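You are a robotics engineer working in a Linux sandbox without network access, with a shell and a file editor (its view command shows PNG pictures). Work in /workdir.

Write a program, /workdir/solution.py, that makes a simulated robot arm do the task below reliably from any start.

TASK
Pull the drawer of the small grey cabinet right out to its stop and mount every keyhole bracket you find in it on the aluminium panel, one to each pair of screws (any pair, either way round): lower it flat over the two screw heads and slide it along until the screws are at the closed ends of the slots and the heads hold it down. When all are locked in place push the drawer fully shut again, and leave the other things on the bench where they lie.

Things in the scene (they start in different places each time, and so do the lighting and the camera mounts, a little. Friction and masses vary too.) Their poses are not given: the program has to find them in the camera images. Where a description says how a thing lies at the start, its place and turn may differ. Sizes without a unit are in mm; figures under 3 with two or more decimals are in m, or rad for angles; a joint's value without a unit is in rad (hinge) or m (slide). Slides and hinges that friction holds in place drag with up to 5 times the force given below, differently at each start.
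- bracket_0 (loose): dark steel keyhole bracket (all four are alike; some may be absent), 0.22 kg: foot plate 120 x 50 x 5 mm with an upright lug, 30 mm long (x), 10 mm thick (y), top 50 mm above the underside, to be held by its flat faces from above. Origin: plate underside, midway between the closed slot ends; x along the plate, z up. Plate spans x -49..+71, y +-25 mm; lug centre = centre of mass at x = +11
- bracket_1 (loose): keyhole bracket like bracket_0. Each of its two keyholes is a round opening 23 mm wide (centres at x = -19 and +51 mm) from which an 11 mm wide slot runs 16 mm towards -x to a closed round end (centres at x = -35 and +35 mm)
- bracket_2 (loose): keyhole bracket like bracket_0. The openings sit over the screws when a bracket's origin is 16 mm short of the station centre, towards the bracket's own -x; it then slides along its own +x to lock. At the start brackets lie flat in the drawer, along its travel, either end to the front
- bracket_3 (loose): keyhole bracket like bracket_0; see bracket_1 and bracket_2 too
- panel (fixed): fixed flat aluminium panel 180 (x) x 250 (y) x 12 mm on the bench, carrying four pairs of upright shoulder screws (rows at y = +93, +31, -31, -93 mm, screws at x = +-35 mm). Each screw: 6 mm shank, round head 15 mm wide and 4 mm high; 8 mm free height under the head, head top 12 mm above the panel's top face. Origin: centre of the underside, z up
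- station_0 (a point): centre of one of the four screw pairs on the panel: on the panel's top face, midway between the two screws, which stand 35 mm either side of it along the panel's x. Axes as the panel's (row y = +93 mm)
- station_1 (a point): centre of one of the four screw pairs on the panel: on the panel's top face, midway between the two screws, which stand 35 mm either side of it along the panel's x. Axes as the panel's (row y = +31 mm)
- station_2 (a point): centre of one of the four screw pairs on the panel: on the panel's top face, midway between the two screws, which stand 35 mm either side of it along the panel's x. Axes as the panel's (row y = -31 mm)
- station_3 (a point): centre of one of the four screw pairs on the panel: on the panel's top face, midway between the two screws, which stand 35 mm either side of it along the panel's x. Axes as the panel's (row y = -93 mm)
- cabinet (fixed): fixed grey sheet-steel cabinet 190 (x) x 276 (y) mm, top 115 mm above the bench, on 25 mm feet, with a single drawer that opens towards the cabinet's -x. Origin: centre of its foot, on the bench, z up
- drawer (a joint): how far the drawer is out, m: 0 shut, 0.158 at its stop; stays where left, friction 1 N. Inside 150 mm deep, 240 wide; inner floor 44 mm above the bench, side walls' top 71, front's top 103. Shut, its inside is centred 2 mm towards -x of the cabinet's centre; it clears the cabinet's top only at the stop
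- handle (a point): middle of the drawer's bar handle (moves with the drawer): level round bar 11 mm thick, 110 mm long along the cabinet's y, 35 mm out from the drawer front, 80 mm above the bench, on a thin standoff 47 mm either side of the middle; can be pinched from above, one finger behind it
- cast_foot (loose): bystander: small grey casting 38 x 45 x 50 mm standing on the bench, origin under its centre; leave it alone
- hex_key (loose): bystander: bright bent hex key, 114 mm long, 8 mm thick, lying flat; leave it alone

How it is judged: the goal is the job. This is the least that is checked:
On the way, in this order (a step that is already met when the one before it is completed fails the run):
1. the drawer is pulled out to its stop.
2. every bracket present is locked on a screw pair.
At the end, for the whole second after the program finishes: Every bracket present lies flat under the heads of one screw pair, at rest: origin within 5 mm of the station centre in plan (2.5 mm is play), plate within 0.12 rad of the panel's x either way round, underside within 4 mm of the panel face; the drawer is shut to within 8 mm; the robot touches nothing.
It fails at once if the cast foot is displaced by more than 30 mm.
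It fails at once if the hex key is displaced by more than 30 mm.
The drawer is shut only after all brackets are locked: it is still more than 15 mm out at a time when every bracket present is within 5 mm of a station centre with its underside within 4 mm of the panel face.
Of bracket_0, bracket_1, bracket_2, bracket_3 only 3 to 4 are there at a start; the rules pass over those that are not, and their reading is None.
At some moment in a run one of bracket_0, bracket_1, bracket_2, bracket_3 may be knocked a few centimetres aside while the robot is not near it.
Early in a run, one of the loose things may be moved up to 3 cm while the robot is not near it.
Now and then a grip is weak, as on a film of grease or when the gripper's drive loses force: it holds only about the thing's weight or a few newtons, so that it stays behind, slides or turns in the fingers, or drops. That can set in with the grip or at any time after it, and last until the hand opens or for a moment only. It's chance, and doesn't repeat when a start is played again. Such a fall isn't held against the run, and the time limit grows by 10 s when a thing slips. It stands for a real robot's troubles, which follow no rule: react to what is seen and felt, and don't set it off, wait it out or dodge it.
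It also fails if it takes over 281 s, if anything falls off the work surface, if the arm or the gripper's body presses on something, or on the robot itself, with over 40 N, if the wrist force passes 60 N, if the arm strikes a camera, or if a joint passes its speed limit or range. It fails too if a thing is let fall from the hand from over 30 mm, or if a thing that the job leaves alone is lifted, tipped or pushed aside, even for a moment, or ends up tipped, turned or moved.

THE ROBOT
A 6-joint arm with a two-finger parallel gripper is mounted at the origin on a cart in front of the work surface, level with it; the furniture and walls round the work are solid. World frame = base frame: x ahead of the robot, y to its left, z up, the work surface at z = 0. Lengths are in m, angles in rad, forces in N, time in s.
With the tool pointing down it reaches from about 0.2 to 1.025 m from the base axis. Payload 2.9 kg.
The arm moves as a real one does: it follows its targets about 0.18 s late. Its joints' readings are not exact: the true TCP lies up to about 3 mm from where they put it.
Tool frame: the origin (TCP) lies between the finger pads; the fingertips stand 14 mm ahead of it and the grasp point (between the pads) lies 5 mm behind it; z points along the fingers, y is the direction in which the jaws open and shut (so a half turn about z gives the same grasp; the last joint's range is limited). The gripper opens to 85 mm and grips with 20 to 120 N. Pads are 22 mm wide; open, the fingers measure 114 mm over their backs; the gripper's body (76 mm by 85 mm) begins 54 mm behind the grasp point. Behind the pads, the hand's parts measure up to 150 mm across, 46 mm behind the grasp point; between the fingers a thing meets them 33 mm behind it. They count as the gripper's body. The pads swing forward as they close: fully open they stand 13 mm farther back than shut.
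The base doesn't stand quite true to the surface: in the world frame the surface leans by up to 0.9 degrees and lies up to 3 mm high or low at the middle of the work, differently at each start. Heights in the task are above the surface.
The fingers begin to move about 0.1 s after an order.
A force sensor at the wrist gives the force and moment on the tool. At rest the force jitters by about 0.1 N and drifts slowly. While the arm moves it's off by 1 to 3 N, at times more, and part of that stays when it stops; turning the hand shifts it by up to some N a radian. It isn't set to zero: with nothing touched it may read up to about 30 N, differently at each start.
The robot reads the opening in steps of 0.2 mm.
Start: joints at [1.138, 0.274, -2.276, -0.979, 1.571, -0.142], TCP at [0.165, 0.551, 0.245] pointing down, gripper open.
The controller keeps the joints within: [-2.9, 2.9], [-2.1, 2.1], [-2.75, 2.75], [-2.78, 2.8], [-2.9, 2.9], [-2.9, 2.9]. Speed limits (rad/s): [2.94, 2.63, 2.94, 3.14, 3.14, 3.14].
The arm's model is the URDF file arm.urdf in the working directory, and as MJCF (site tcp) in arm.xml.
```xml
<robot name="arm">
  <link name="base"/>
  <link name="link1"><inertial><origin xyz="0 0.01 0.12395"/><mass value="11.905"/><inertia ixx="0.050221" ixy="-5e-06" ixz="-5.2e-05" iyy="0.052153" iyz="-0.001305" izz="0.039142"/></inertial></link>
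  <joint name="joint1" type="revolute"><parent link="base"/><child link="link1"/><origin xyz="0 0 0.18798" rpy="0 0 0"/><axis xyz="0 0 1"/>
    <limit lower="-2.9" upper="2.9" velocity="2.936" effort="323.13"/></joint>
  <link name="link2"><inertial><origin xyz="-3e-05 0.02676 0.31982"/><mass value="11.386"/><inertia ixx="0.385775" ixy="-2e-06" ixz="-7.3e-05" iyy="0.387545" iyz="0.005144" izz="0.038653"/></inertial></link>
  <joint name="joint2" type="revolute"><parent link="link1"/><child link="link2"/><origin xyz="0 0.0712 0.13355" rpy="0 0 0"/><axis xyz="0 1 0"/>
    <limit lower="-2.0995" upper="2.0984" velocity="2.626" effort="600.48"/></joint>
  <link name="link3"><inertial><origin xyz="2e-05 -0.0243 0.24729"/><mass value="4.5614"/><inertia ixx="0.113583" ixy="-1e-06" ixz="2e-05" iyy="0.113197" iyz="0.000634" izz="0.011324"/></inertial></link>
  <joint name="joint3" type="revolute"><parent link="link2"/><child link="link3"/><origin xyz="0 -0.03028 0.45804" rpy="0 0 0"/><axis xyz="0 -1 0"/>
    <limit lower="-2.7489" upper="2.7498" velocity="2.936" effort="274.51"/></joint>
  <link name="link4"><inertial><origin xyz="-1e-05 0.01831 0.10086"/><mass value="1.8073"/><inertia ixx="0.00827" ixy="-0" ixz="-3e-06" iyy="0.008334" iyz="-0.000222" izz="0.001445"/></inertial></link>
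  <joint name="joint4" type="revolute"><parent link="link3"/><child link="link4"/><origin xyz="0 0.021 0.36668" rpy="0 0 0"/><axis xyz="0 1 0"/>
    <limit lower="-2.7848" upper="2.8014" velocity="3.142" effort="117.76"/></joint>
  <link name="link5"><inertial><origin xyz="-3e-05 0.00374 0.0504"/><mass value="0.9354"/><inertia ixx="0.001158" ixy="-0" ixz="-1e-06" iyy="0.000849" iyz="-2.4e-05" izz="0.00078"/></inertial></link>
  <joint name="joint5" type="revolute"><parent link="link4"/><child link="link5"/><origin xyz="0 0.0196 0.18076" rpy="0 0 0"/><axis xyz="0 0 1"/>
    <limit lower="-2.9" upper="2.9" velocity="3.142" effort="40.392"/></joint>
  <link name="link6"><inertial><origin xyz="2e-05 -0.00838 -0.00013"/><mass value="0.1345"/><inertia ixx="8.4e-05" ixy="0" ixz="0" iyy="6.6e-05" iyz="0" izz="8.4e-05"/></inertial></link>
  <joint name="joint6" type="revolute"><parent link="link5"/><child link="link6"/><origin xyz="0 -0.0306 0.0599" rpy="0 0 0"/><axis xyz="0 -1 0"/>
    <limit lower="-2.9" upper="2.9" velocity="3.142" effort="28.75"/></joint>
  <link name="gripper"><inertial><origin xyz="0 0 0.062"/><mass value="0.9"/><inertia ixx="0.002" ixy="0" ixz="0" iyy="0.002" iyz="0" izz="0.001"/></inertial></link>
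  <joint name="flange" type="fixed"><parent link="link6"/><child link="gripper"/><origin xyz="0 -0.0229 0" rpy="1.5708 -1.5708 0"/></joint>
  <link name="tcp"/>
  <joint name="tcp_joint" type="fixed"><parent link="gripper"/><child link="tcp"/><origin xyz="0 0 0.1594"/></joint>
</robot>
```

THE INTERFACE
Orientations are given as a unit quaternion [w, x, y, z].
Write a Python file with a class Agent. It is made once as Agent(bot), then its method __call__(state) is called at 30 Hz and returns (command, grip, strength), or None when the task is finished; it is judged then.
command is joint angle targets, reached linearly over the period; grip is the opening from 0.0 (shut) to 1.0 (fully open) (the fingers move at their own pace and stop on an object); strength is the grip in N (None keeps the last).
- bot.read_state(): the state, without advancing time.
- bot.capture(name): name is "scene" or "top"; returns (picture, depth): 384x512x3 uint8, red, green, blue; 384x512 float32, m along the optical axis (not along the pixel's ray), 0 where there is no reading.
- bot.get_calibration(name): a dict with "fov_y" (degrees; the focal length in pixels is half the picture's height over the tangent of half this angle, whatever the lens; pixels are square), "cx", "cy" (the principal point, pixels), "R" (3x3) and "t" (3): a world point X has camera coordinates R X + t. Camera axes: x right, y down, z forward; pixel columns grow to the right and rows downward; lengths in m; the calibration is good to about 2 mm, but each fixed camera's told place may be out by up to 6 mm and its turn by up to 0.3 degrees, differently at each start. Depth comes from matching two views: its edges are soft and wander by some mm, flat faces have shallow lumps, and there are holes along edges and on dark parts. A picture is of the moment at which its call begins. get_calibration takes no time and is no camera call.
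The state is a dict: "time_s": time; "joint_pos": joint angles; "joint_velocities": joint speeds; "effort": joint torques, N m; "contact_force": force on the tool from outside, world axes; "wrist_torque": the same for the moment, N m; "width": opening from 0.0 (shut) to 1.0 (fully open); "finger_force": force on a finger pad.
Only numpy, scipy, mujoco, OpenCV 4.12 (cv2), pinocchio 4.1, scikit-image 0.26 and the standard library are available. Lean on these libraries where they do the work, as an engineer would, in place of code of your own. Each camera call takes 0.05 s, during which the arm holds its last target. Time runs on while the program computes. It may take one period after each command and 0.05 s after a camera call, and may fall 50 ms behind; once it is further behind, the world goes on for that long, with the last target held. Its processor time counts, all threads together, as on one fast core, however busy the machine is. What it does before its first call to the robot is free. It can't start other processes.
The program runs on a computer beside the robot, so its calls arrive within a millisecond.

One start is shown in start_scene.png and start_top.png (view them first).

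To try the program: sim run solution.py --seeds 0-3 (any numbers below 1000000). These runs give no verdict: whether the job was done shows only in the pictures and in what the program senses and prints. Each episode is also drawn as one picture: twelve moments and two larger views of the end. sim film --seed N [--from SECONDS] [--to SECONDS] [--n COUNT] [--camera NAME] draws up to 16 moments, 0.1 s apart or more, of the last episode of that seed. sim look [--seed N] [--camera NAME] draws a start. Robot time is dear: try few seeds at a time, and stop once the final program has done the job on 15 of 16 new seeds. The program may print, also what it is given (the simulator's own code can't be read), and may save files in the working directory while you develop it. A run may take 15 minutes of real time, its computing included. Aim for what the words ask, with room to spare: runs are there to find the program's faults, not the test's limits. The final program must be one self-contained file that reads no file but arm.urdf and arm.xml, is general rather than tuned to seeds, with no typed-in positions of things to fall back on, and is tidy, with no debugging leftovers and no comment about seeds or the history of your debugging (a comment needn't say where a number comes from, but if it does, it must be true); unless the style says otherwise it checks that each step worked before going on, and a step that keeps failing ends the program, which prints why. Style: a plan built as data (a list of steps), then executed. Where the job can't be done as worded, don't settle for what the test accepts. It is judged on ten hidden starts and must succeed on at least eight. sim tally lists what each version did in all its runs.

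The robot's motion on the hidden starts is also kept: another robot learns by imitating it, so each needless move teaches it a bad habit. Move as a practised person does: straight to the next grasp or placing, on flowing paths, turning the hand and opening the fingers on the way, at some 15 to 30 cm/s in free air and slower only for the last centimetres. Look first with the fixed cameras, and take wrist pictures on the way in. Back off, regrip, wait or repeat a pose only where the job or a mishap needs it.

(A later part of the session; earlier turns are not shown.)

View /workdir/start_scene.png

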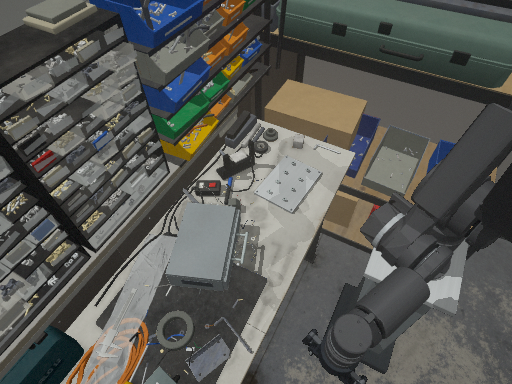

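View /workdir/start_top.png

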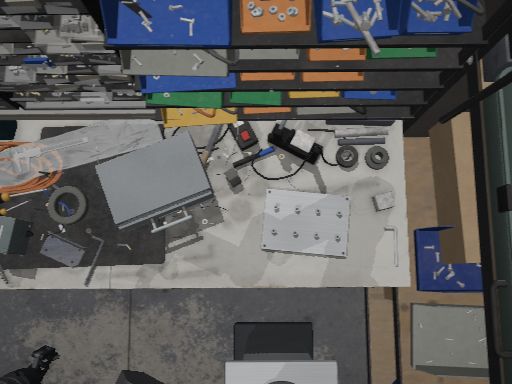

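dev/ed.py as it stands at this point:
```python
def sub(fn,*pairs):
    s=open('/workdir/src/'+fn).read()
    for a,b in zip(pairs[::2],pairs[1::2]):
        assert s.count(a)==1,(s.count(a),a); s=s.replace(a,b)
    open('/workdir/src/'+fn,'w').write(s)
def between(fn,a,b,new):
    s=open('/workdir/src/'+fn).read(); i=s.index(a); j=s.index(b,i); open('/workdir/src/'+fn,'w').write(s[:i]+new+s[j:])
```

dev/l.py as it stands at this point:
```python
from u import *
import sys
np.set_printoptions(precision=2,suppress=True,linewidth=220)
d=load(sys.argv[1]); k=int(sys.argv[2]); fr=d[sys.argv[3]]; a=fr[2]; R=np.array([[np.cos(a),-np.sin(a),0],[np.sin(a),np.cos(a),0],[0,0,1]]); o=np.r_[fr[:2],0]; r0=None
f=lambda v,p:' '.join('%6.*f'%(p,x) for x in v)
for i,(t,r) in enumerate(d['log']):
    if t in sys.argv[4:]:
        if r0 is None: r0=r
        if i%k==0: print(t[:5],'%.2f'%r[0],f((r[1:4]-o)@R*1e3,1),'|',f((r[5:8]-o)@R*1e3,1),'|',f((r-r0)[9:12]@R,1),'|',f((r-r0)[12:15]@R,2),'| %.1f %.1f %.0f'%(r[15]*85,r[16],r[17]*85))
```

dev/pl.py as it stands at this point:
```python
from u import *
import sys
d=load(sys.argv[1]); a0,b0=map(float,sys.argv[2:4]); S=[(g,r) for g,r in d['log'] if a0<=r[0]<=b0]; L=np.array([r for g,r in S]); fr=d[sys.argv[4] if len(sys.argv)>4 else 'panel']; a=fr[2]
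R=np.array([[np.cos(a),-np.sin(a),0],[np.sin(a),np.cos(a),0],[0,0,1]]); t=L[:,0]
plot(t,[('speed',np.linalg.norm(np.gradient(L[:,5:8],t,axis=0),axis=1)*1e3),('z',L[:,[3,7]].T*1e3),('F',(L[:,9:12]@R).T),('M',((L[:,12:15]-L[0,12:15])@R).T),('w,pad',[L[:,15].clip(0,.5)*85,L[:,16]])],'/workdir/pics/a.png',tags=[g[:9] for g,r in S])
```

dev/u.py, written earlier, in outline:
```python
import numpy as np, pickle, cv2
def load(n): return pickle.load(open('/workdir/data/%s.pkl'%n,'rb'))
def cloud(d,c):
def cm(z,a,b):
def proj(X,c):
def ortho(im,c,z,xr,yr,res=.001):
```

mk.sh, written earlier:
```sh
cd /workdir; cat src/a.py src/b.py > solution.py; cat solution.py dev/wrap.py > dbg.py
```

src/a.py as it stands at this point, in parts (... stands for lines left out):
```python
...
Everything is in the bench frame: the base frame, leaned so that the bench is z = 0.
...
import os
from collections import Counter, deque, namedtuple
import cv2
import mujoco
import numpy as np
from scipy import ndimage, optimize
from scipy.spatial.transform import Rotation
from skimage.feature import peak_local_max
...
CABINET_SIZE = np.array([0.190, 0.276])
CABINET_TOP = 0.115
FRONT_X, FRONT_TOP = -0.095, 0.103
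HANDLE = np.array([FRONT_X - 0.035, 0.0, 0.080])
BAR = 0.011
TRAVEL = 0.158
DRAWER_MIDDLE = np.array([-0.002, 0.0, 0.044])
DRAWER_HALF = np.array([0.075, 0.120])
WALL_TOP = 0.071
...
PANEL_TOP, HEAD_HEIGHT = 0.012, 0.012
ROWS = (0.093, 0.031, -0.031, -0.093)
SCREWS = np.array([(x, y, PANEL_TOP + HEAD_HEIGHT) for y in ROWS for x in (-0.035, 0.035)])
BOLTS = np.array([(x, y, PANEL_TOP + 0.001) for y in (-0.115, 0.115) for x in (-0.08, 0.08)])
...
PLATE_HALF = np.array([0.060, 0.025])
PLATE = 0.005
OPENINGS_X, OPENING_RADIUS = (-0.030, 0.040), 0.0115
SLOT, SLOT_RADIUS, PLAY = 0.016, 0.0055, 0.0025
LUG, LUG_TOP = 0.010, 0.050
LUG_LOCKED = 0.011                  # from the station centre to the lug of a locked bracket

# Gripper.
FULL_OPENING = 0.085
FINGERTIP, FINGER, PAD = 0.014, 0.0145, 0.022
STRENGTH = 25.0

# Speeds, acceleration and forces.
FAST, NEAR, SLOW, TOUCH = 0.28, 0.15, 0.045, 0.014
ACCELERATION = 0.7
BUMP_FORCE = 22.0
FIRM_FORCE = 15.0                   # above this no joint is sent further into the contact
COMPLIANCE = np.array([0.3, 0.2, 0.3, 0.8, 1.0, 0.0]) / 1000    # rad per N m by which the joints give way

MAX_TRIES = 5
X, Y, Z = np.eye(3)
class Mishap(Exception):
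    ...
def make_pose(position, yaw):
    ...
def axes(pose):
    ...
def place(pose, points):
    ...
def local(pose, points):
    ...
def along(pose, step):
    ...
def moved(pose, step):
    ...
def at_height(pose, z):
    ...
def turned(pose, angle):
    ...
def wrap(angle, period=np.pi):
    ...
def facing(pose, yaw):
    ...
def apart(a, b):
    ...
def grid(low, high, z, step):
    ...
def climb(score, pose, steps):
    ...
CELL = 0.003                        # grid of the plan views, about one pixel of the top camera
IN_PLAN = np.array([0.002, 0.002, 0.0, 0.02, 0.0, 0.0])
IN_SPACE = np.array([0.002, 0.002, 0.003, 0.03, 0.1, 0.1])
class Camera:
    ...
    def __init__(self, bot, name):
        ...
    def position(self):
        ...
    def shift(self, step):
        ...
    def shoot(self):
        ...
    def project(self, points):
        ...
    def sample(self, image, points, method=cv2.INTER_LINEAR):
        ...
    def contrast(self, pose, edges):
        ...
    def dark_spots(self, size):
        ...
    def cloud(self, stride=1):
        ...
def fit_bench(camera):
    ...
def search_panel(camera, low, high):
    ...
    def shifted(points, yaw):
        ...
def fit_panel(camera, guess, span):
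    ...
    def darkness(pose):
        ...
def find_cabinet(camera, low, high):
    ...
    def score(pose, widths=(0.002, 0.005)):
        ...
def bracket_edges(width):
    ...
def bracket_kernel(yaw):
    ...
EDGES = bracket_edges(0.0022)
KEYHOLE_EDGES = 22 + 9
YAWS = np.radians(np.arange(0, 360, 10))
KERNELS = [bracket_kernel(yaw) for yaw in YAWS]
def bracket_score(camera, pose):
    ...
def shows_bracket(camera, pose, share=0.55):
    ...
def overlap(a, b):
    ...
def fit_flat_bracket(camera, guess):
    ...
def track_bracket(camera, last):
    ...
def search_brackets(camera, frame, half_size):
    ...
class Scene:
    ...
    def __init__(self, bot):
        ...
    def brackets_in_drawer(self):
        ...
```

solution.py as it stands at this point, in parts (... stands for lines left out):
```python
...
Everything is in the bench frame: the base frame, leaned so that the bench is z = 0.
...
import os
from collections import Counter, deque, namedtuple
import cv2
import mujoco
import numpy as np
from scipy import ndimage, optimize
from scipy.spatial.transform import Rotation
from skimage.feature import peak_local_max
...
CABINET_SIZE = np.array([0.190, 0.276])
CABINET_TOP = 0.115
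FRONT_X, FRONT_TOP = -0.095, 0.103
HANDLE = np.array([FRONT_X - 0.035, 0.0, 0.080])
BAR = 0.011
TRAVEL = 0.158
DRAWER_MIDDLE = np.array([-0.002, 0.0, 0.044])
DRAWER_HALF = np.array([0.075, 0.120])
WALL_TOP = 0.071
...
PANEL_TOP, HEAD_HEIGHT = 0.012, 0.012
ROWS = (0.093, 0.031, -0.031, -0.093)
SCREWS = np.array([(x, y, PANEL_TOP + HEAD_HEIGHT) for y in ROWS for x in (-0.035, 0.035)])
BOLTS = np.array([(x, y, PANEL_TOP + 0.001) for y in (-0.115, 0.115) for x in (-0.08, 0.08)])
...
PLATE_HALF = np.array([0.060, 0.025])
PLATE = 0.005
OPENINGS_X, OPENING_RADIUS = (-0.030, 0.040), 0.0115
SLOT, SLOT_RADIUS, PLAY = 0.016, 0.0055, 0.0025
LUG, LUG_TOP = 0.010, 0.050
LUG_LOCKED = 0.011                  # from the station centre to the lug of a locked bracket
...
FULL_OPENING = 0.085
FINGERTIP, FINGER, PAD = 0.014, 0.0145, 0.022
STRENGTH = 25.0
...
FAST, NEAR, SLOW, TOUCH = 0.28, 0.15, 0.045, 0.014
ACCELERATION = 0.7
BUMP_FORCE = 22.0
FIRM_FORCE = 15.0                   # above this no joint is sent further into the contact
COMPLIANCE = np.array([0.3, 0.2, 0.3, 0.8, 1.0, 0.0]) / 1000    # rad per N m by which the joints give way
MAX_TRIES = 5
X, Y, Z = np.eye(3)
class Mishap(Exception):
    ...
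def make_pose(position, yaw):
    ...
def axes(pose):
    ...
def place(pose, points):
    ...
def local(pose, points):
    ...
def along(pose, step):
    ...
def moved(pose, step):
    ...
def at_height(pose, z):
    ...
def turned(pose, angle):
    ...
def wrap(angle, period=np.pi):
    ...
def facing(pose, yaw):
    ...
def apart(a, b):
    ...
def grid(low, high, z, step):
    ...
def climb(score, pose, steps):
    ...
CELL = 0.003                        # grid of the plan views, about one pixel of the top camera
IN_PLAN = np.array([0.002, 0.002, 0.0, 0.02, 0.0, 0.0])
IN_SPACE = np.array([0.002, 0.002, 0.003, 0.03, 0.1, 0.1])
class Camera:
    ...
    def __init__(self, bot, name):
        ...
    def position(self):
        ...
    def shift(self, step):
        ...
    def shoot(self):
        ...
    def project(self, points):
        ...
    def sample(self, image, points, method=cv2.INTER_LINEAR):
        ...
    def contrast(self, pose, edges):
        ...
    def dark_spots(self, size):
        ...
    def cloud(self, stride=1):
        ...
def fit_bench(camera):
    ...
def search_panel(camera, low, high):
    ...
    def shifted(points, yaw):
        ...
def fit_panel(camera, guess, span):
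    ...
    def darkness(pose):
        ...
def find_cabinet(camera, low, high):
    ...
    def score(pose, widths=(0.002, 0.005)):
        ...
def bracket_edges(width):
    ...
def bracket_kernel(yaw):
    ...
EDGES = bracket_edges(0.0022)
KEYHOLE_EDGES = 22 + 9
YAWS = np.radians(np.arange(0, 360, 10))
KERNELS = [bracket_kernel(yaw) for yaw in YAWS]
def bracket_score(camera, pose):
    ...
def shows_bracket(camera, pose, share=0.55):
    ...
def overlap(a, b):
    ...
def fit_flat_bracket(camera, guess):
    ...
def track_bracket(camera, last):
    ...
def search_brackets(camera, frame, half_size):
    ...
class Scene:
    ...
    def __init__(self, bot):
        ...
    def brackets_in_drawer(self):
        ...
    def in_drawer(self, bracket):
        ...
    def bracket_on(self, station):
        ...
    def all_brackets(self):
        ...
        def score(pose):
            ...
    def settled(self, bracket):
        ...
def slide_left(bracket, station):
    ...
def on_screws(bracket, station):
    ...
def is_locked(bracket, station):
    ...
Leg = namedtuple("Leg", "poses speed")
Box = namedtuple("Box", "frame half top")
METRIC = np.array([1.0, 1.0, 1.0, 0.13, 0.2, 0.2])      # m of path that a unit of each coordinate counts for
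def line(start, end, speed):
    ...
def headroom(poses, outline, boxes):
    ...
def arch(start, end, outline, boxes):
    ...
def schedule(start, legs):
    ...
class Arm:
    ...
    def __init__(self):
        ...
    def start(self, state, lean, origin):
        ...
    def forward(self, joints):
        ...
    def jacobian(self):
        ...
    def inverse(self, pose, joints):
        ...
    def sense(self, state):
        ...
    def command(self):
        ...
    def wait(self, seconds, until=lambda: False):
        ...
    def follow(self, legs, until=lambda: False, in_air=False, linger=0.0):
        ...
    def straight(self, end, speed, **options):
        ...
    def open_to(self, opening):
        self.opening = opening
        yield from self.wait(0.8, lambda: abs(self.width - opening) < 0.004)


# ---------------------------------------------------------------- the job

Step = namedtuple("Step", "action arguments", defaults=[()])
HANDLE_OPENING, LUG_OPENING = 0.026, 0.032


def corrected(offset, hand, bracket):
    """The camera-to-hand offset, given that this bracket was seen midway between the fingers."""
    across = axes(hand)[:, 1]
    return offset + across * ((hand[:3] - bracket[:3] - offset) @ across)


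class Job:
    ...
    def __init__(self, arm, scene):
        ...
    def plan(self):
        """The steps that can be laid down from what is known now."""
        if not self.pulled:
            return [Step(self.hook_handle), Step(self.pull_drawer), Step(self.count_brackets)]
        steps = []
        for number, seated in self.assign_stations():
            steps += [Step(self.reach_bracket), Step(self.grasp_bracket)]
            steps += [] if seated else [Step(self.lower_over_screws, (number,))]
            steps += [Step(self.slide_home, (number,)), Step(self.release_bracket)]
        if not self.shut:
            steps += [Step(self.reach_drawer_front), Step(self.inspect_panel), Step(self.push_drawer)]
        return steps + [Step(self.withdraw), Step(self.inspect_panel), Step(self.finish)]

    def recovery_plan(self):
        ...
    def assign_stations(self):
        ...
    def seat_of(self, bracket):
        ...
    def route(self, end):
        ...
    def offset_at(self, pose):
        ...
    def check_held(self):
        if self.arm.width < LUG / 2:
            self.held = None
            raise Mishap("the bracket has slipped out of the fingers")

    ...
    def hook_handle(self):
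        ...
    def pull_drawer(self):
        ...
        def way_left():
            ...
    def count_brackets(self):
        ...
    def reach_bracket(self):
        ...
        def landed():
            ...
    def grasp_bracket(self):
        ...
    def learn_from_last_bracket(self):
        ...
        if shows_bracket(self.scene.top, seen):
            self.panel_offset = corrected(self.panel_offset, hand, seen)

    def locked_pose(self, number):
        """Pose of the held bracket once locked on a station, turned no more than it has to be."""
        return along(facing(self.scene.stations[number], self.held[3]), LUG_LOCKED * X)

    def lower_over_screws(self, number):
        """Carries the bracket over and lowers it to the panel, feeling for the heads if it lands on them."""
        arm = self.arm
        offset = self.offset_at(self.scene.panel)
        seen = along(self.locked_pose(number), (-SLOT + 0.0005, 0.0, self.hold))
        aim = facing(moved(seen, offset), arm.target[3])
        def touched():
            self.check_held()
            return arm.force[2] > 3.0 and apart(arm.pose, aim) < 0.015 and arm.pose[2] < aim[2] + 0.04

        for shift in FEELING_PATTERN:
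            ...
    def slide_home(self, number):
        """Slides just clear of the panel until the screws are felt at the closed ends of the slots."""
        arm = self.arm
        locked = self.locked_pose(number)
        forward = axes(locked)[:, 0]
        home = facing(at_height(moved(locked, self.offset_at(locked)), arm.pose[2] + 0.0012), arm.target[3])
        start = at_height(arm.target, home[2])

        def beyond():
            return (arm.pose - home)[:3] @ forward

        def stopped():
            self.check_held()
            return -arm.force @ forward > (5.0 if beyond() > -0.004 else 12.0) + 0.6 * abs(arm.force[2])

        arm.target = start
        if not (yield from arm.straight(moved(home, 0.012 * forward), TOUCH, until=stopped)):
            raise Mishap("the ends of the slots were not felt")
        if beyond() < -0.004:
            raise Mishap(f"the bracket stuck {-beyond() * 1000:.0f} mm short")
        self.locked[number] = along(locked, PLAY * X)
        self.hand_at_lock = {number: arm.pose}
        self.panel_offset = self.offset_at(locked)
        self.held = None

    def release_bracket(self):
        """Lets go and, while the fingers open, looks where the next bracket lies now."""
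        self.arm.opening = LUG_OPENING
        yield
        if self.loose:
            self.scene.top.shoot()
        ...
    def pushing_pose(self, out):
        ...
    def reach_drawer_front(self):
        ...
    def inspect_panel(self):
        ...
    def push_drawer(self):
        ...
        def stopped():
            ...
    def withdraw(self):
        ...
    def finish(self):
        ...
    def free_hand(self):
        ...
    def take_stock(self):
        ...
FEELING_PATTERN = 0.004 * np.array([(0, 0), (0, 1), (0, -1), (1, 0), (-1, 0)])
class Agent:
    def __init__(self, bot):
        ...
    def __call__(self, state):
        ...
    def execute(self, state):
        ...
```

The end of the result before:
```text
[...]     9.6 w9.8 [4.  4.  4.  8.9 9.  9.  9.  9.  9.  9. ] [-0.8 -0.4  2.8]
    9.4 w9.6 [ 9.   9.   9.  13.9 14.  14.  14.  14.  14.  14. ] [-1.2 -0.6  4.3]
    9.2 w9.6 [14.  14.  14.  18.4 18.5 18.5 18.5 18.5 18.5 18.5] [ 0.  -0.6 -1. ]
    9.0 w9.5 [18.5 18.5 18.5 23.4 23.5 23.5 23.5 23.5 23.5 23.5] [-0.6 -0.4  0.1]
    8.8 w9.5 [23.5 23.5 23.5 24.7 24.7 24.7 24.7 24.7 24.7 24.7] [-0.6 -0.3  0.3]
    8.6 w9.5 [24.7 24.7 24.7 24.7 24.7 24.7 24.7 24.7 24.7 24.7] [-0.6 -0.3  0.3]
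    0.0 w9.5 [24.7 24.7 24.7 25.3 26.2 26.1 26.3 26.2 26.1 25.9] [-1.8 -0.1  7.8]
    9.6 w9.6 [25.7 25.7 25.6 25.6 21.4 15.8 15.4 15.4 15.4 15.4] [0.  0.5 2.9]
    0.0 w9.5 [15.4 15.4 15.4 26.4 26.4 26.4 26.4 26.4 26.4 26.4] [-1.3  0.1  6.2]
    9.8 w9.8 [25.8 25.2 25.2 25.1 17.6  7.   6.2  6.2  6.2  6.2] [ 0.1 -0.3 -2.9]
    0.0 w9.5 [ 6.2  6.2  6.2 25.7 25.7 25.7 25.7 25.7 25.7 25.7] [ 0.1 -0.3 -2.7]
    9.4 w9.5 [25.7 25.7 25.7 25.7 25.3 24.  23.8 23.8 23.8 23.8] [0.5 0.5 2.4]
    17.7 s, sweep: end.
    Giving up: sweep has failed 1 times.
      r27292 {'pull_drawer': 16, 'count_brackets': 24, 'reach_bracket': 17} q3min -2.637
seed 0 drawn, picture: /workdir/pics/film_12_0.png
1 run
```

```bash
cd /workdir/dev; python3 - <<'E'
from ed import *
sub('b.py',"HANDLE_OPENING, LUG_OPENING = 0.026, 0.032\n","HANDLE_OPENING, LUG_OPENING = 0.026, 0.032\nEASED = LUG - 0.0002                # opening at which the pads press lightly and let the lug find its place\n",
"        if self.arm.width < LUG / 2:\n            self.held = None","        if self.arm.width < LUG / 2 or (self.arm.opening == EASED and self.arm.pad_force < 0.01):\n            self.held = None",
'''            self.check_held()
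            return arm.force[2] > 3.0''','''            self.check_held()
            if apart(arm.pose, aim) < 0.015 and arm.target[2] < arm.pose[2] < aim[2] + HEAD_HEIGHT / 2:
                arm.opening = EASED
            return arm.force[2] > 3.0''',
"(5.0 if beyond() > -0.004 else 12.0) + 0.6 * abs(arm.force[2])","(3.5 if beyond() > -0.004 else 6.0) + 0.5 * np.linalg.norm(np.cross(arm.force, forward))",
"moved(home, 0.012 * forward), TOUCH,","moved(home, 0.012 * forward), SLIDE,")
sub('a.py',"FAST, NEAR, SLOW, TOUCH = 0.28, 0.15, 0.045, 0.014","FAST, NEAR, SLOW, SLIDE, TOUCH = 0.28, 0.15, 0.045, 0.02, 0.014")
E
cat > extra.py <<'E'
_S={}
def FAULT(ag,st,r):
    j=REC['job']; a=ag.arm
    if TAG[0]=='lower_over_screws' and a.pose[2]-j.hold<.034 and not _S.get('a'): _S['a']=1; _S['b']=0; ag.bot.capture('scene'); REC.setdefault('ex',[]).append(('hover','%.1f'%ag.bot.t,a.pose,j.hold,j.held,j.offset_at(j.scene.panel)))
    if TAG[0]=='release_bracket' and a.width>.02 and not _S.get('b'): _S['b']=1; _S['a']=0; ag.bot.capture('scene'); REC.setdefault('ex',[]).append(('rel','%.1f'%ag.bot.t,a.pose,j.hold,list(j.locked.values())[-1],j.panel_offset))
    return r
E
cd ..; sh dev/mk.sh; cat dev/extra.py >> dbg.py; sim run dbg.py --seeds 0-3
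```

```text
seed 0: stopped at 42.60 s: the force at the wrist passed 60 N (42.6 s, 0.09 s of it while the program computed)
  peaks (forces smoothed over 0.04 s; joint_speed as a share of its limit): {'wrist_N': 60.93, 'joint_speed': 0.47}
  printed:
      [5.4 pull_drawer] doff [-1.5 -0.4 -0. ] poff None w 14.0
      [5.6 count_brackets] locked [] loose [[543, 234, 44, 196, 0, 0], [527, 293, 44, 13, 0, 0], [517, 347, 44, 193, 0, 0], [493, 404, 44, 13, 0, 0]]
      [8.3 grasp_bracket] doff [-2.2  2.   0. ] poff None w 9.5
      [11.8 lower_over_screws] poff [-2.2  2.   2.4] h 2.4
      [12.8 slide_home] end [-2.5 -0.1 45.6]
      [16.7 grasp_bracket] doff [-2.2  2.   0. ] poff [-2.2  2.6  2.4] w 9.5
      [20.3 lower_over_screws] poff [-2.2  2.6  2.3] h 2.3
      [21.5 slide_home] end [ 1.8 -0.1 39.1]
      [25.4 grasp_bracket] doff [-2.2  2.   0. ] poff [-2.2  2.1  2.3] w 9.5
      [29.1 lower_over_screws] poff [-2.2  2.1  2. ] h 2.0
      [30.1 slide_home] end [-2.9  0.4 41. ]
      [33.8 grasp_bracket] doff [-2.2  2.   0. ] poff [-2.2  1.8  2. ] w 9.3
      [37.3 lower_over_screws] poff [-2.2  1.8  1.8] h 1.8
      [38.6 slide_home] end [ 2.9  0.  46. ]
      [42.5 push_drawer] end [0.9 0.1 0.2]
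    42.5 s, withdraw: the hand ran into something (59 N).
      r27292 {'pull_drawer': 16, 'count_brackets': 24, 'reach_bracket': 17, 'slide_home': 23, 'withdraw': 20, 'free_hand': 58} q3min -2.671
    42.6 s, free_hand: the hand ran into something (70 N).
seed 1: stopped at 42.82 s: the force at the wrist passed 60 N (42.82 s, 0.1 s of it while the program computed)
  peaks (forces smoothed over 0.04 s; joint_speed as a share of its limit): {'wrist_N': 62.64, 'joint_speed': 0.47}
  printed:
      [5.4 pull_drawer] doff [0.2 0.1 0. ] poff None w 14.0
      [5.5 count_brackets] locked [] loose [[554, 264, 44, 205, 0, 0], [524, 315, 44, 21, 0, 0], [504, 372, 44, 202, 0, 0], [486, 422, 44, 22, 0, 0]]
      [8.3 grasp_bracket] doff [ 1.6 -3.2  0. ] poff None w 9.3
      [11.9 lower_over_screws] poff [ 1.6 -3.2  3.4] h 3.4
      [13.0 slide_home] end [-0.2  0.2 46.4]
      [16.9 grasp_bracket] doff [ 1.6 -3.2  0. ] poff [ 1.6 -5.1  3.4] w 9.5
      [20.5 lower_over_screws] poff [ 1.6 -5.1  2.8] h 2.8
      [21.6 slide_home] end [ 0.8  0.  39. ]
      [25.6 grasp_bracket] doff [ 1.6 -3.2  0. ] poff [ 1.6 -5.5  2.8] w 9.5
      [29.2 lower_over_screws] poff [ 1.6 -5.5  2.5] h 2.5
      [30.2 slide_home] end [-1.6  0.2 38.3]
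      [34.0 grasp_bracket] doff [ 1.6 -3.2  0. ] poff [ 1.6 -4.8  2.5] w 9.3
      [37.6 lower_over_screws] poff [ 1.6 -4.8  2. ] h 2.0
      [38.8 slide_home] end [ 1.2 -1.1 46. ]
      [42.8 push_drawer] end [0.9 0.  0.1]
    42.8 s, withdraw: the hand ran into something (70 N).
      r78176 {'pull_drawer': 15, 'count_brackets': 27, 'slide_home': 23, 'release_bracket': 13, 'withdraw': 35, 'free_hand': 69} q3min -2.602
seed 2: stopped at 44.01 s: the force at the wrist passed 60 N (44.01 s, 0.09 s of it while the program computed)
  peaks (forces smoothed over 0.04 s; joint_speed as a share of its limit): {'wrist_N': 60.67, 'joint_speed': 0.47}
  printed:
      [5.4 pull_drawer] doff [-3.  -0.7 -0. ] poff None w 14.0
      [5.6 count_brackets] locked [] loose [[516, 244, 44, 193, 0, 0], [510, 303, 44, 11, 0, 0], [492, 358, 44, 193, 0, 0], [477, 414, 44, 11, 0, 0]]
      [8.3 grasp_bracket] doff [-2.3 -3.4 -0. ] poff None w 9.3
      [11.9 lower_over_screws] poff [-2.3 -3.4  2.8] h 2.8
      [13.0 slide_home] end [-0.2  0.1 46.3]
      [17.0 grasp_bracket] doff [-2.3 -3.4 -0. ] poff [-2.2 -3.   2.8] w 9.5
      [20.8 lower_over_screws] poff [-2.2 -3.   2.5] h 2.5
      [21.9 slide_home] end [ 0.1 -1.  38.9]
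      [26.0 grasp_bracket] doff [-2.3 -3.4 -0. ] poff [-2.2 -3.   2.5] w 9.5
      [29.7 lower_over_screws] poff [-2.2 -3.   2. ] h 2.0
      [30.8 slide_home] end [-0.3  0.2 39.4]
      [34.7 grasp_bracket] doff [-2.3 -3.4 -0. ] poff [-2.2 -2.8  2. ] w 9.3
      [38.4 lower_over_screws] poff [-2.2 -2.8  1.6] h 1.6
      [39.6 slide_home] end [ 1.   0.  45.9]
      [43.9 push_drawer] end [0.9 0.2 0. ]
    43.9 s, withdraw: the hand ran into something (50 N).
    43.9 s, free_hand: the hand ran into something (63 N).
      r97038 {'pull_drawer': 32, 'count_brackets': 24, 'slide_home': 26, 'release_bracket': 18, 'withdraw': 13, 'free_hand': 63} q3min -2.715
    44.0 s, free_hand: the hand ran into something (63 N).
seed 3: stopped at 53.84 s: the force at the wrist passed 60 N (53.84 s, 0.61 s of it while the program computed)
  peaks (forces smoothed over 0.04 s; joint_speed as a share of its limit): {'wrist_N': 61.37, 'joint_speed': 0.49}
  printed:
      [5.4 pull_drawer] doff [0.7 0.2 0. ] poff None w 14.0
      [5.5 count_brackets] locked [] loose [[519, 221, 44, 197, 0, 0], [505, 275, 44, 17, 0, 0], [488, 330, 44, 200, 0, 0], [475, 384, 44, 18, 0, 0]]
      [8.3 grasp_bracket] doff [-0.5  4.2  0. ] poff None w 9.3
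      [11.8 lower_over_screws] poff [-0.5  4.2  0. ] h 0.0
      [13.0 slide_home] end [-0.7  0.2 47.6]
      [16.8 grasp_bracket] doff [-0.5  4.2  0. ] poff [-0.6  3.8  0. ] w 9.5
      [17.3 lower_over_screws] poff [-0.6  3.8  0. ] h 67.1
    17.3 s, lower_over_screws: the bracket has slipped out of the fingers.
      [19.3 take_stock] locked [3] loose [[504, 275, 44, 17, 0, 0], [488, 330, 44, 200, 0, 0], [475, 384, 44, 18, 0, 0]]
      [22.4 grasp_bracket] doff [-0.5  4.2  0. ] poff [-0.6  3.8  0. ] w 9.5
      [22.9 lower_over_screws] poff [-0.6  3.8  0. ] h 67.0
    22.9 s, lower_over_screws: the bracket has slipped out of the fingers.
      [25.0 take_stock] locked [3] loose [[504, 274, 44, 17, 0, 0], [488, 330, 44, 200, 0, 0], [475, 384, 44, 18, 0, 0]]
      [28.0 grasp_bracket] doff [-0.5  4.2  0. ] poff [-0.6  3.8  0. ] w 9.5
      [31.6 lower_over_screws] poff [-0.6  3.8 -0.3] h -0.3
      [32.8 slide_home] end [ 1.  -0.2 39. ]
      [36.6 grasp_bracket] doff [-0.5  4.2  0. ] poff [-0.6  3.9 -0.3] w 9.5
      [40.2 lower_over_screws] poff [-0.6  3.9 -0.7] h -0.7
      [41.4 slide_home] end [-0.5  0.1 41.4]
      [45.0 grasp_bracket] doff [-0.5  4.2  0. ] poff [-0.5  4.2 -0.7] w 9.3
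      [48.6 lower_over_screws] poff [-0.5  4.2 -1. ] h -1.0
      [49.8 slide_home] end [ 0.9 -0.  46. ]
      [53.8 push_drawer] end [0.6 0.1 0.7]
    53.8 s, withdraw: the hand ran into something (79 N).
      r89359 {'count_brackets': 25, 'slide_home': 19, 'release_bracket': 14, 'free_hand': 78, 'withdraw': 43} q3min -2.729
seed 0 drawn, picture: /workdir/pics/film_16_0.png
seed 1 drawn, picture: /workdir/pics/film_16_1.png
seed 2 drawn, picture: /workdir/pics/film_16_2.png
seed 3 drawn, picture: /workdir/pics/film_16_3.png
4 run
```

```bash
cd /workdir; python3 dev/l.py r78176 1 cab push_drawer withdraw free_hand| tail -9;python3 dev/l.py r27292 1 cab push_drawer withdraw free_hand| tail -7; python3 dev/l.py r89359 1 cab grasp_bracket lower_over_screws | awk '($2>16.6&&$2<17.4)||($2>22.2&&$2<23)'; python3 dev/pl.py r97038 3 45
cat > dev/ex.py <<'E'
from u import *
import sys; sys.path.insert(0,'/workdir')
from solution import *
np.set_printoptions(precision=1,suppress=True,linewidth=200)
class B:
    def __init__(s,p,c): s.p=p; s.c=c
    def capture(s,n): return s.p[n]
    def get_calibration(s,n): return s.c[n]
if __name__=='__main__':
  rows=[]
  for f in sys.argv[1:]:
    d=load(f); b=B(d['pics']['0.0'],d['cal']); s=Scene(b); row=[]
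    for kind,t,hand,hold,br,off in d['ex']:
        b.p=d['pics'][t]; s.side.shoot(); e=facing(moved(hand,-off-hold*Z),br[3]) if kind=='hover' else br
        q=climb(lambda p:bracket_score(s.side,p),e,np.array([.002,0,.002,0,0,.05])); seen=s.side.contrast(q,EDGES)>.08
        print(f,kind,(q-e)[[0,2,5]]*[1e3,1e3,57.3],'%.2f'%bracket_score(s.side,q),np.array([p.mean() for p in np.split(seen,[31,62])]))
        u,v=s.side.project(e[:3]).astype(int); row.append(b.p['scene'][0][v-28:v+20,u-24:u+24,::-1])
    rows.append(np.hstack(row[:8]))
  cv2.imwrite('/workdir/pics/b.png',cv2.resize(np.vstack(rows),None,fx=5,fy=5,interpolation=cv2.INTER_CUBIC))
E
python3 dev/ex.py r27292 r78176 r97038 r89359
```

View /workdir/pics/a.png

View /workdir/pics/b.png

```text
push_ 42.52 -104.6 -103.5   98.0 | -108.1 -103.4   98.7 |   -3.0    1.7    4.0 |   0.30   0.70   0.10 | 32.0 2.0 32
push_ 42.55 -104.1 -103.5   98.0 | -107.7 -103.5   98.5 |   -3.4    1.8    4.4 |   0.22   0.72   0.09 | 32.0 2.0 32
push_ 42.58 -103.6 -103.5   98.0 | -107.4 -103.5   98.4 |   -3.6    1.8    4.6 |   0.17   0.72   0.09 | 32.0 2.0 32
push_ 42.62 -103.2 -103.5   98.0 | -106.9 -103.5   98.3 |   -3.7    1.7    4.5 |   0.22   0.72   0.09 | 32.0 2.0 32
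push_ 42.65 -102.7 -103.5   98.0 | -106.4 -103.5   98.2 |   -3.8    1.9    4.4 |   0.28   0.72   0.10 | 32.0 2.0 32
push_ 42.68 -102.2 -103.5   98.0 | -105.8 -103.5   98.2 |   -3.5    1.9    4.5 |   0.30   0.71   0.09 | 32.0 2.0 32
push_ 42.72 -101.8 -103.5   98.0 | -105.2 -103.5   98.2 |   -3.5    1.8    4.7 |   0.31   0.71   0.09 | 32.0 2.0 32
withd 42.75 -105.2 -103.5   98.5 | -104.8 -103.5   98.1 |  -28.0    1.2   21.2 |   0.30   5.06   0.38 | 32.0 14.2 32
free_ 42.78 -104.6 -103.5   98.5 | -104.6 -103.5   97.9 |  -52.4    1.5   46.3 |   0.63   9.31   0.46 | 32.0 26.6 32
push_ 42.34 -105.6  -97.5   98.0 | -109.3  -97.4   99.0 |   -1.0   -1.1    2.8 |   0.06   0.41   0.05 | 32.0 1.2 32
push_ 42.38 -105.1  -97.5   98.0 | -109.0  -97.4   98.5 |   -1.2   -0.7    2.7 |   0.05   0.41   0.04 | 32.0 1.2 32
push_ 42.41 -104.6  -97.5   98.0 | -108.4  -97.4   98.3 |   -1.2   -0.6    2.5 |   0.06   0.40   0.05 | 32.0 1.2 32
push_ 42.44 -104.2  -97.5   98.0 | -107.8  -97.4   98.3 |   -1.3   -0.7    3.0 |   0.06   0.38   0.05 | 32.0 1.1 32
push_ 42.48 -103.7  -97.5   98.0 | -107.2  -97.4   98.2 |   -1.1   -0.9    2.8 |   0.07   0.39   0.04 | 32.0 1.1 32
withd 42.51 -107.1  -97.4   98.6 | -106.6  -97.4   98.2 |  -16.4   -1.0   10.7 |   0.22   3.12   0.37 | 32.0 8.8 32
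free_ 42.54 -106.5  -97.4   98.6 | -106.5  -97.4   98.0 |  -44.4   -2.3   37.7 |   0.32   7.87   0.71 | 32.0 22.7 32
grasp 16.63 -155.1  -24.1   82.0 | -155.3  -24.1   81.8 |    0.3    0.0   -0.1 |  -0.00  -0.00   0.00 | 21.2 0.0 0
grasp 16.67 -155.1  -24.1   82.0 | -155.2  -24.1   81.9 |    0.3   -0.2    0.0 |   0.00   0.00  -0.01 | 16.3 0.0 0
grasp 16.70 -155.1  -24.1   82.0 | -155.2  -24.1   82.0 |    0.3   -0.2    0.0 |  -0.00   0.00  -0.01 | 11.3 0.0 0
grasp 16.73 -155.1  -24.1   82.0 | -155.0  -24.2   82.0 |    0.2   -1.0    2.0 |  -0.03   0.02  -0.00 | 9.5 30.2 0
lower 16.77 -155.1  -24.1   82.6 | -155.0  -24.1   82.1 |    0.1   -0.0   -0.4 |   0.10   0.05   0.01 | 9.5 29.8 0
lower 16.80 -155.1  -24.1   83.6 | -155.0  -24.1   82.1 |    0.2   -0.1   -0.7 |   0.07   0.05  -0.00 | 9.5 29.8 0
lower 16.83 -155.1  -24.1   85.5 | -155.0  -24.1   82.1 |    0.1   -0.1   -0.6 |   0.05   0.05   0.01 | 9.5 29.8 0
lower 16.87 -155.1  -24.1   88.3 | -155.0  -24.1   82.1 |    0.2   -0.1   -0.6 |   0.06   0.05  -0.00 | 9.5 29.8 0
lower 16.90 -155.1  -24.1   91.7 | -155.1  -24.1   82.1 |    0.2   -0.2   -0.5 |   0.06   0.04  -0.00 | 9.5 29.8 0
lower 16.93 -155.1  -24.1   96.0 | -155.0  -24.1   82.1 |    0.0   -0.0    0.5 |   0.10   0.07   0.01 | 9.5 29.9 0
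lower 16.97 -155.1  -24.1  101.1 | -155.1  -24.1   82.1 |    0.8    0.0   -0.8 |   0.06  -0.06  -0.00 | 9.5 29.7 0
lower 17.00 -155.1  -24.1  106.9 | -155.4  -24.2   82.2 |    0.9   -0.2   -1.8 |   0.04  -0.05  -0.01 | 9.5 29.6 0
lower 17.03 -155.1  -24.1  113.5 | -156.0  -24.2   82.7 |    0.6   -0.2   -2.4 |   0.01  -0.00  -0.00 | 9.5 29.0 0
lower 17.07 -155.1  -24.1  120.9 | -156.3  -24.2   84.4 |    0.4    0.2   -2.9 |   0.01   0.01  -0.01 | 9.5 27.3 0
lower 17.10 -155.1  -24.1  127.7 | -156.0  -24.2   87.6 |    0.8    0.5   -2.3 |   0.00   0.02   0.00 | 9.5 24.6 0
lower 17.13 -155.1  -24.1  133.8 | -155.4  -24.2   92.1 |    0.8   -0.3   -2.9 |   0.02   0.01   0.00 | 9.5 21.3 0
lower 17.17 -155.1  -24.1  139.1 | -154.7  -24.2   97.4 |    1.4    0.2   -3.4 |  -0.03   0.01  -0.00 | 9.5 17.7 0
lower 17.20 -155.1  -24.3  143.5 | -154.0  -24.2  103.6 |    1.2   -0.4   -1.4 |  -0.03  -0.01  -0.00 | 9.5 13.1 0
lower 17.23 -155.3  -25.3  147.4 | -153.2  -24.2  110.2 |    0.2   -1.3   -0.8 |  -0.00  -0.02  -0.01 | 7.6 0.0 0
grasp 22.22 -156.1  -24.5   82.0 | -156.5  -24.5   81.9 |    0.2   -0.4   -0.2 |   0.00  -0.01  -0.01 | 32.0 0.0 0
grasp 22.25 -156.1  -24.5   82.0 | -156.4  -24.5   81.7 |    0.2   -0.2    0.1 |   0.00  -0.01  -0.00 | 32.0 0.0 0
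grasp 22.28 -156.1  -24.5   82.0 | -156.4  -24.5   81.8 |    0.3   -0.2    0.2 |   0.00  -0.01   0.00 | 28.6 0.0 0
grasp 22.32 -156.1  -24.5   82.0 | -156.2  -24.5   81.9 |    0.3   -0.1    0.2 |  -0.00  -0.01  -0.00 | 23.6 0.0 0
grasp 22.35 -156.1  -24.5   82.0 | -156.2  -24.5   82.0 |    0.3    0.0    0.4 |   0.00  -0.02  -0.01 | 18.7 0.0 0
grasp 22.38 -156.1  -24.5   82.0 | -156.1  -24.5   82.0 |    0.3   -0.1    0.3 |  -0.00  -0.01  -0.01 | 13.8 0.0 0
grasp 22.42 -156.1  -24.5   82.0 | -156.0  -24.5   82.1 |    0.2   -2.7    7.9 |  -0.17  -0.02  -0.00 | 9.5 30.4 0
lower 22.45 -156.1  -24.5   82.6 | -156.0  -24.5   82.2 |    0.0   -0.1    0.2 |   0.07   0.05   0.01 | 9.5 29.4 0
lower 22.48 -156.1  -24.5   83.6 | -156.0  -24.5   82.2 |    0.1   -0.2    0.1 |   0.07   0.06  -0.00 | 9.5 29.4 0
lower 22.52 -156.1  -24.5   85.5 | -155.9  -24.6   82.2 |    0.2   -0.2    0.1 |   0.08   0.05   0.01 | 9.5 29.4 0
lower 22.55 -156.1  -24.5   88.3 | -156.0  -24.5   82.1 |    0.3   -0.3    0.0 |   0.08   0.05   0.01 | 9.5 29.4 0
lower 22.58 -156.1  -24.5   91.7 | -156.0  -24.5   82.1 |    0.3   -0.3    0.0 |   0.07   0.05   0.00 | 9.5 29.4 0
lower 22.62 -156.1  -24.5   96.0 | -156.0  -24.5   82.2 |    0.2    0.0    0.5 |   0.12   0.05   0.01 | 9.5 29.5 0
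lower 22.65 -156.1  -24.5  101.1 | -156.0  -24.5   82.2 |    0.9   -0.2   -0.5 |   0.08  -0.07  -0.01 | 9.5 29.3 0
lower 22.68 -156.1  -24.5  106.9 | -156.4  -24.5   82.2 |    0.6   -0.7   -1.2 |   0.04  -0.06  -0.01 | 9.5 29.2 0
lower 22.72 -156.1  -24.5  113.6 | -156.9  -24.6   82.8 |    0.6   -0.7   -2.6 |   0.00  -0.00  -0.00 | 9.5 28.6 0
lower 22.75 -156.1  -24.5  120.8 | -157.2  -24.6   84.4 |    1.5   -0.4   -3.3 |   0.01  -0.00  -0.00 | 9.5 27.0 0
lower 22.78 -156.1  -24.5  127.5 | -157.0  -24.6   87.6 |    0.7   -0.1   -2.9 |   0.01   0.03  -0.00 | 9.5 24.4 0
lower 22.82 -156.1  -24.5  133.4 | -156.4  -24.6   92.1 |   -0.2   -1.5   -1.8 |   0.01   0.02  -0.00 | 9.3 24.3 0
lower 22.85 -156.1  -24.5  138.5 | -155.7  -24.6   97.5 |    0.8   -0.9   -2.3 |   0.01   0.01  -0.01 | 9.3 24.3 0
lower 22.88 -156.1  -24.8  142.9 | -154.9  -24.6  103.6 |   -0.3   -0.0   -2.0 |   0.01  -0.00   0.00 | 8.9 24.3 0
lower 22.92 -156.5  -26.3  146.6 | -154.2  -24.6  110.2 |    0.5    0.8    1.6 |   0.00  -0.01  -0.00 | 6.2 0.0 0
r27292 hover [-2.1 -3.2  0.7] 0.19 [0.6 0.7 0.9]
r27292 rel [ 1.2 -0.3  2.1] 0.27 [0.8 0.9 0.9]
r27292 hover [-2.1 -1.9  0.8] 0.19 [0.7 0.9 0.7]
r27292 rel [-1.3 -1.1  0.6] 0.25 [0.9 0.8 0.9]
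r27292 hover [-1.8 -0.6  1.5] 0.21 [0.7 0.9 0.8]
r27292 rel [ 0.6 -0.5 -1.4] 0.31 [0.8 0.9 0.9]
r27292 hover [-2.8 -1.1  0.4] 0.20 [0.6 0.9 0.8]
r27292 rel [-1.2 -0.7 -0.2] 0.35 [0.9 1.  0.9]
r78176 hover [ 0.  -7.2  1.2] 0.26 [0.6 0.9 0.9]
r78176 rel [ 1.6 -2.5  1.5] 0.29 [0.9 1.  0.9]
r78176 hover [-1.  -0.4  0.9] 0.21 [0.7 0.8 0.8]
r78176 rel [-1.3 -0.7  1.6] 0.32 [0.9 0.9 0.9]
r78176 hover [-1.7 -0.5  0.5] 0.26 [0.7 0.9 0.8]
r78176 rel [0.2 0.6 0. ] 0.32 [0.7 0.9 0.9]
r78176 hover [-0.3 -1.9  0.8] 0.23 [0.9 0.8 0.8]
r78176 rel [-2.   0.4  1.5] 0.36 [0.9 1.  0.9]
r97038 hover [-0.8 -4.6 -0. ] 0.25 [0.7 0.9 0.9]
r97038 rel [ 0.4  0.4 -1.1] 0.34 [1.  0.9 0.8]
r97038 hover [-0.  -3.4 -1.3] 0.24 [0.6 0.9 0.7]
r97038 rel [-2.  -1.   1.4] 0.35 [0.8 0.8 0.9]
r97038 hover [-0.2 -2.5 -1.8] 0.27 [0.9 0.6 0.7]
r97038 rel [ 0.6  1.6 -0.5] 0.34 [0.9 1.  0.9]
r97038 hover [-1.2 -2.  -0.8] 0.31 [0.9 0.9 0.8]
r97038 rel [-2.2 -2.   2.5] 0.32 [0.8 0.6 0.9]
r89359 hover [ 0.2  0.  -0.3] 0.37 [0.9 0.9 0.8]
r89359 rel [ 2.4  0.3 -0.5] 0.35 [0.8 1.  0.9]
r89359 hover [-0.   0.7  0.7] 0.33 [0.8 0.7 0.9]
r89359 rel [-1.3 -0.7  1.2] 0.34 [1.  0.7 0.9]
r89359 hover [0.3 0.5 0.3] 0.31 [0.7 0.9 0.8]
r89359 rel [2.3 0.2 1.6] 0.38 [0.9 0.9 0.9]
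r89359 hover [-0.4 -0.9  0.9] 0.31 [1.  0.7 0.8]
r89359 rel [-1.5 -1.6  1.7] 0.33 [0.9 0.7 0.9]
```

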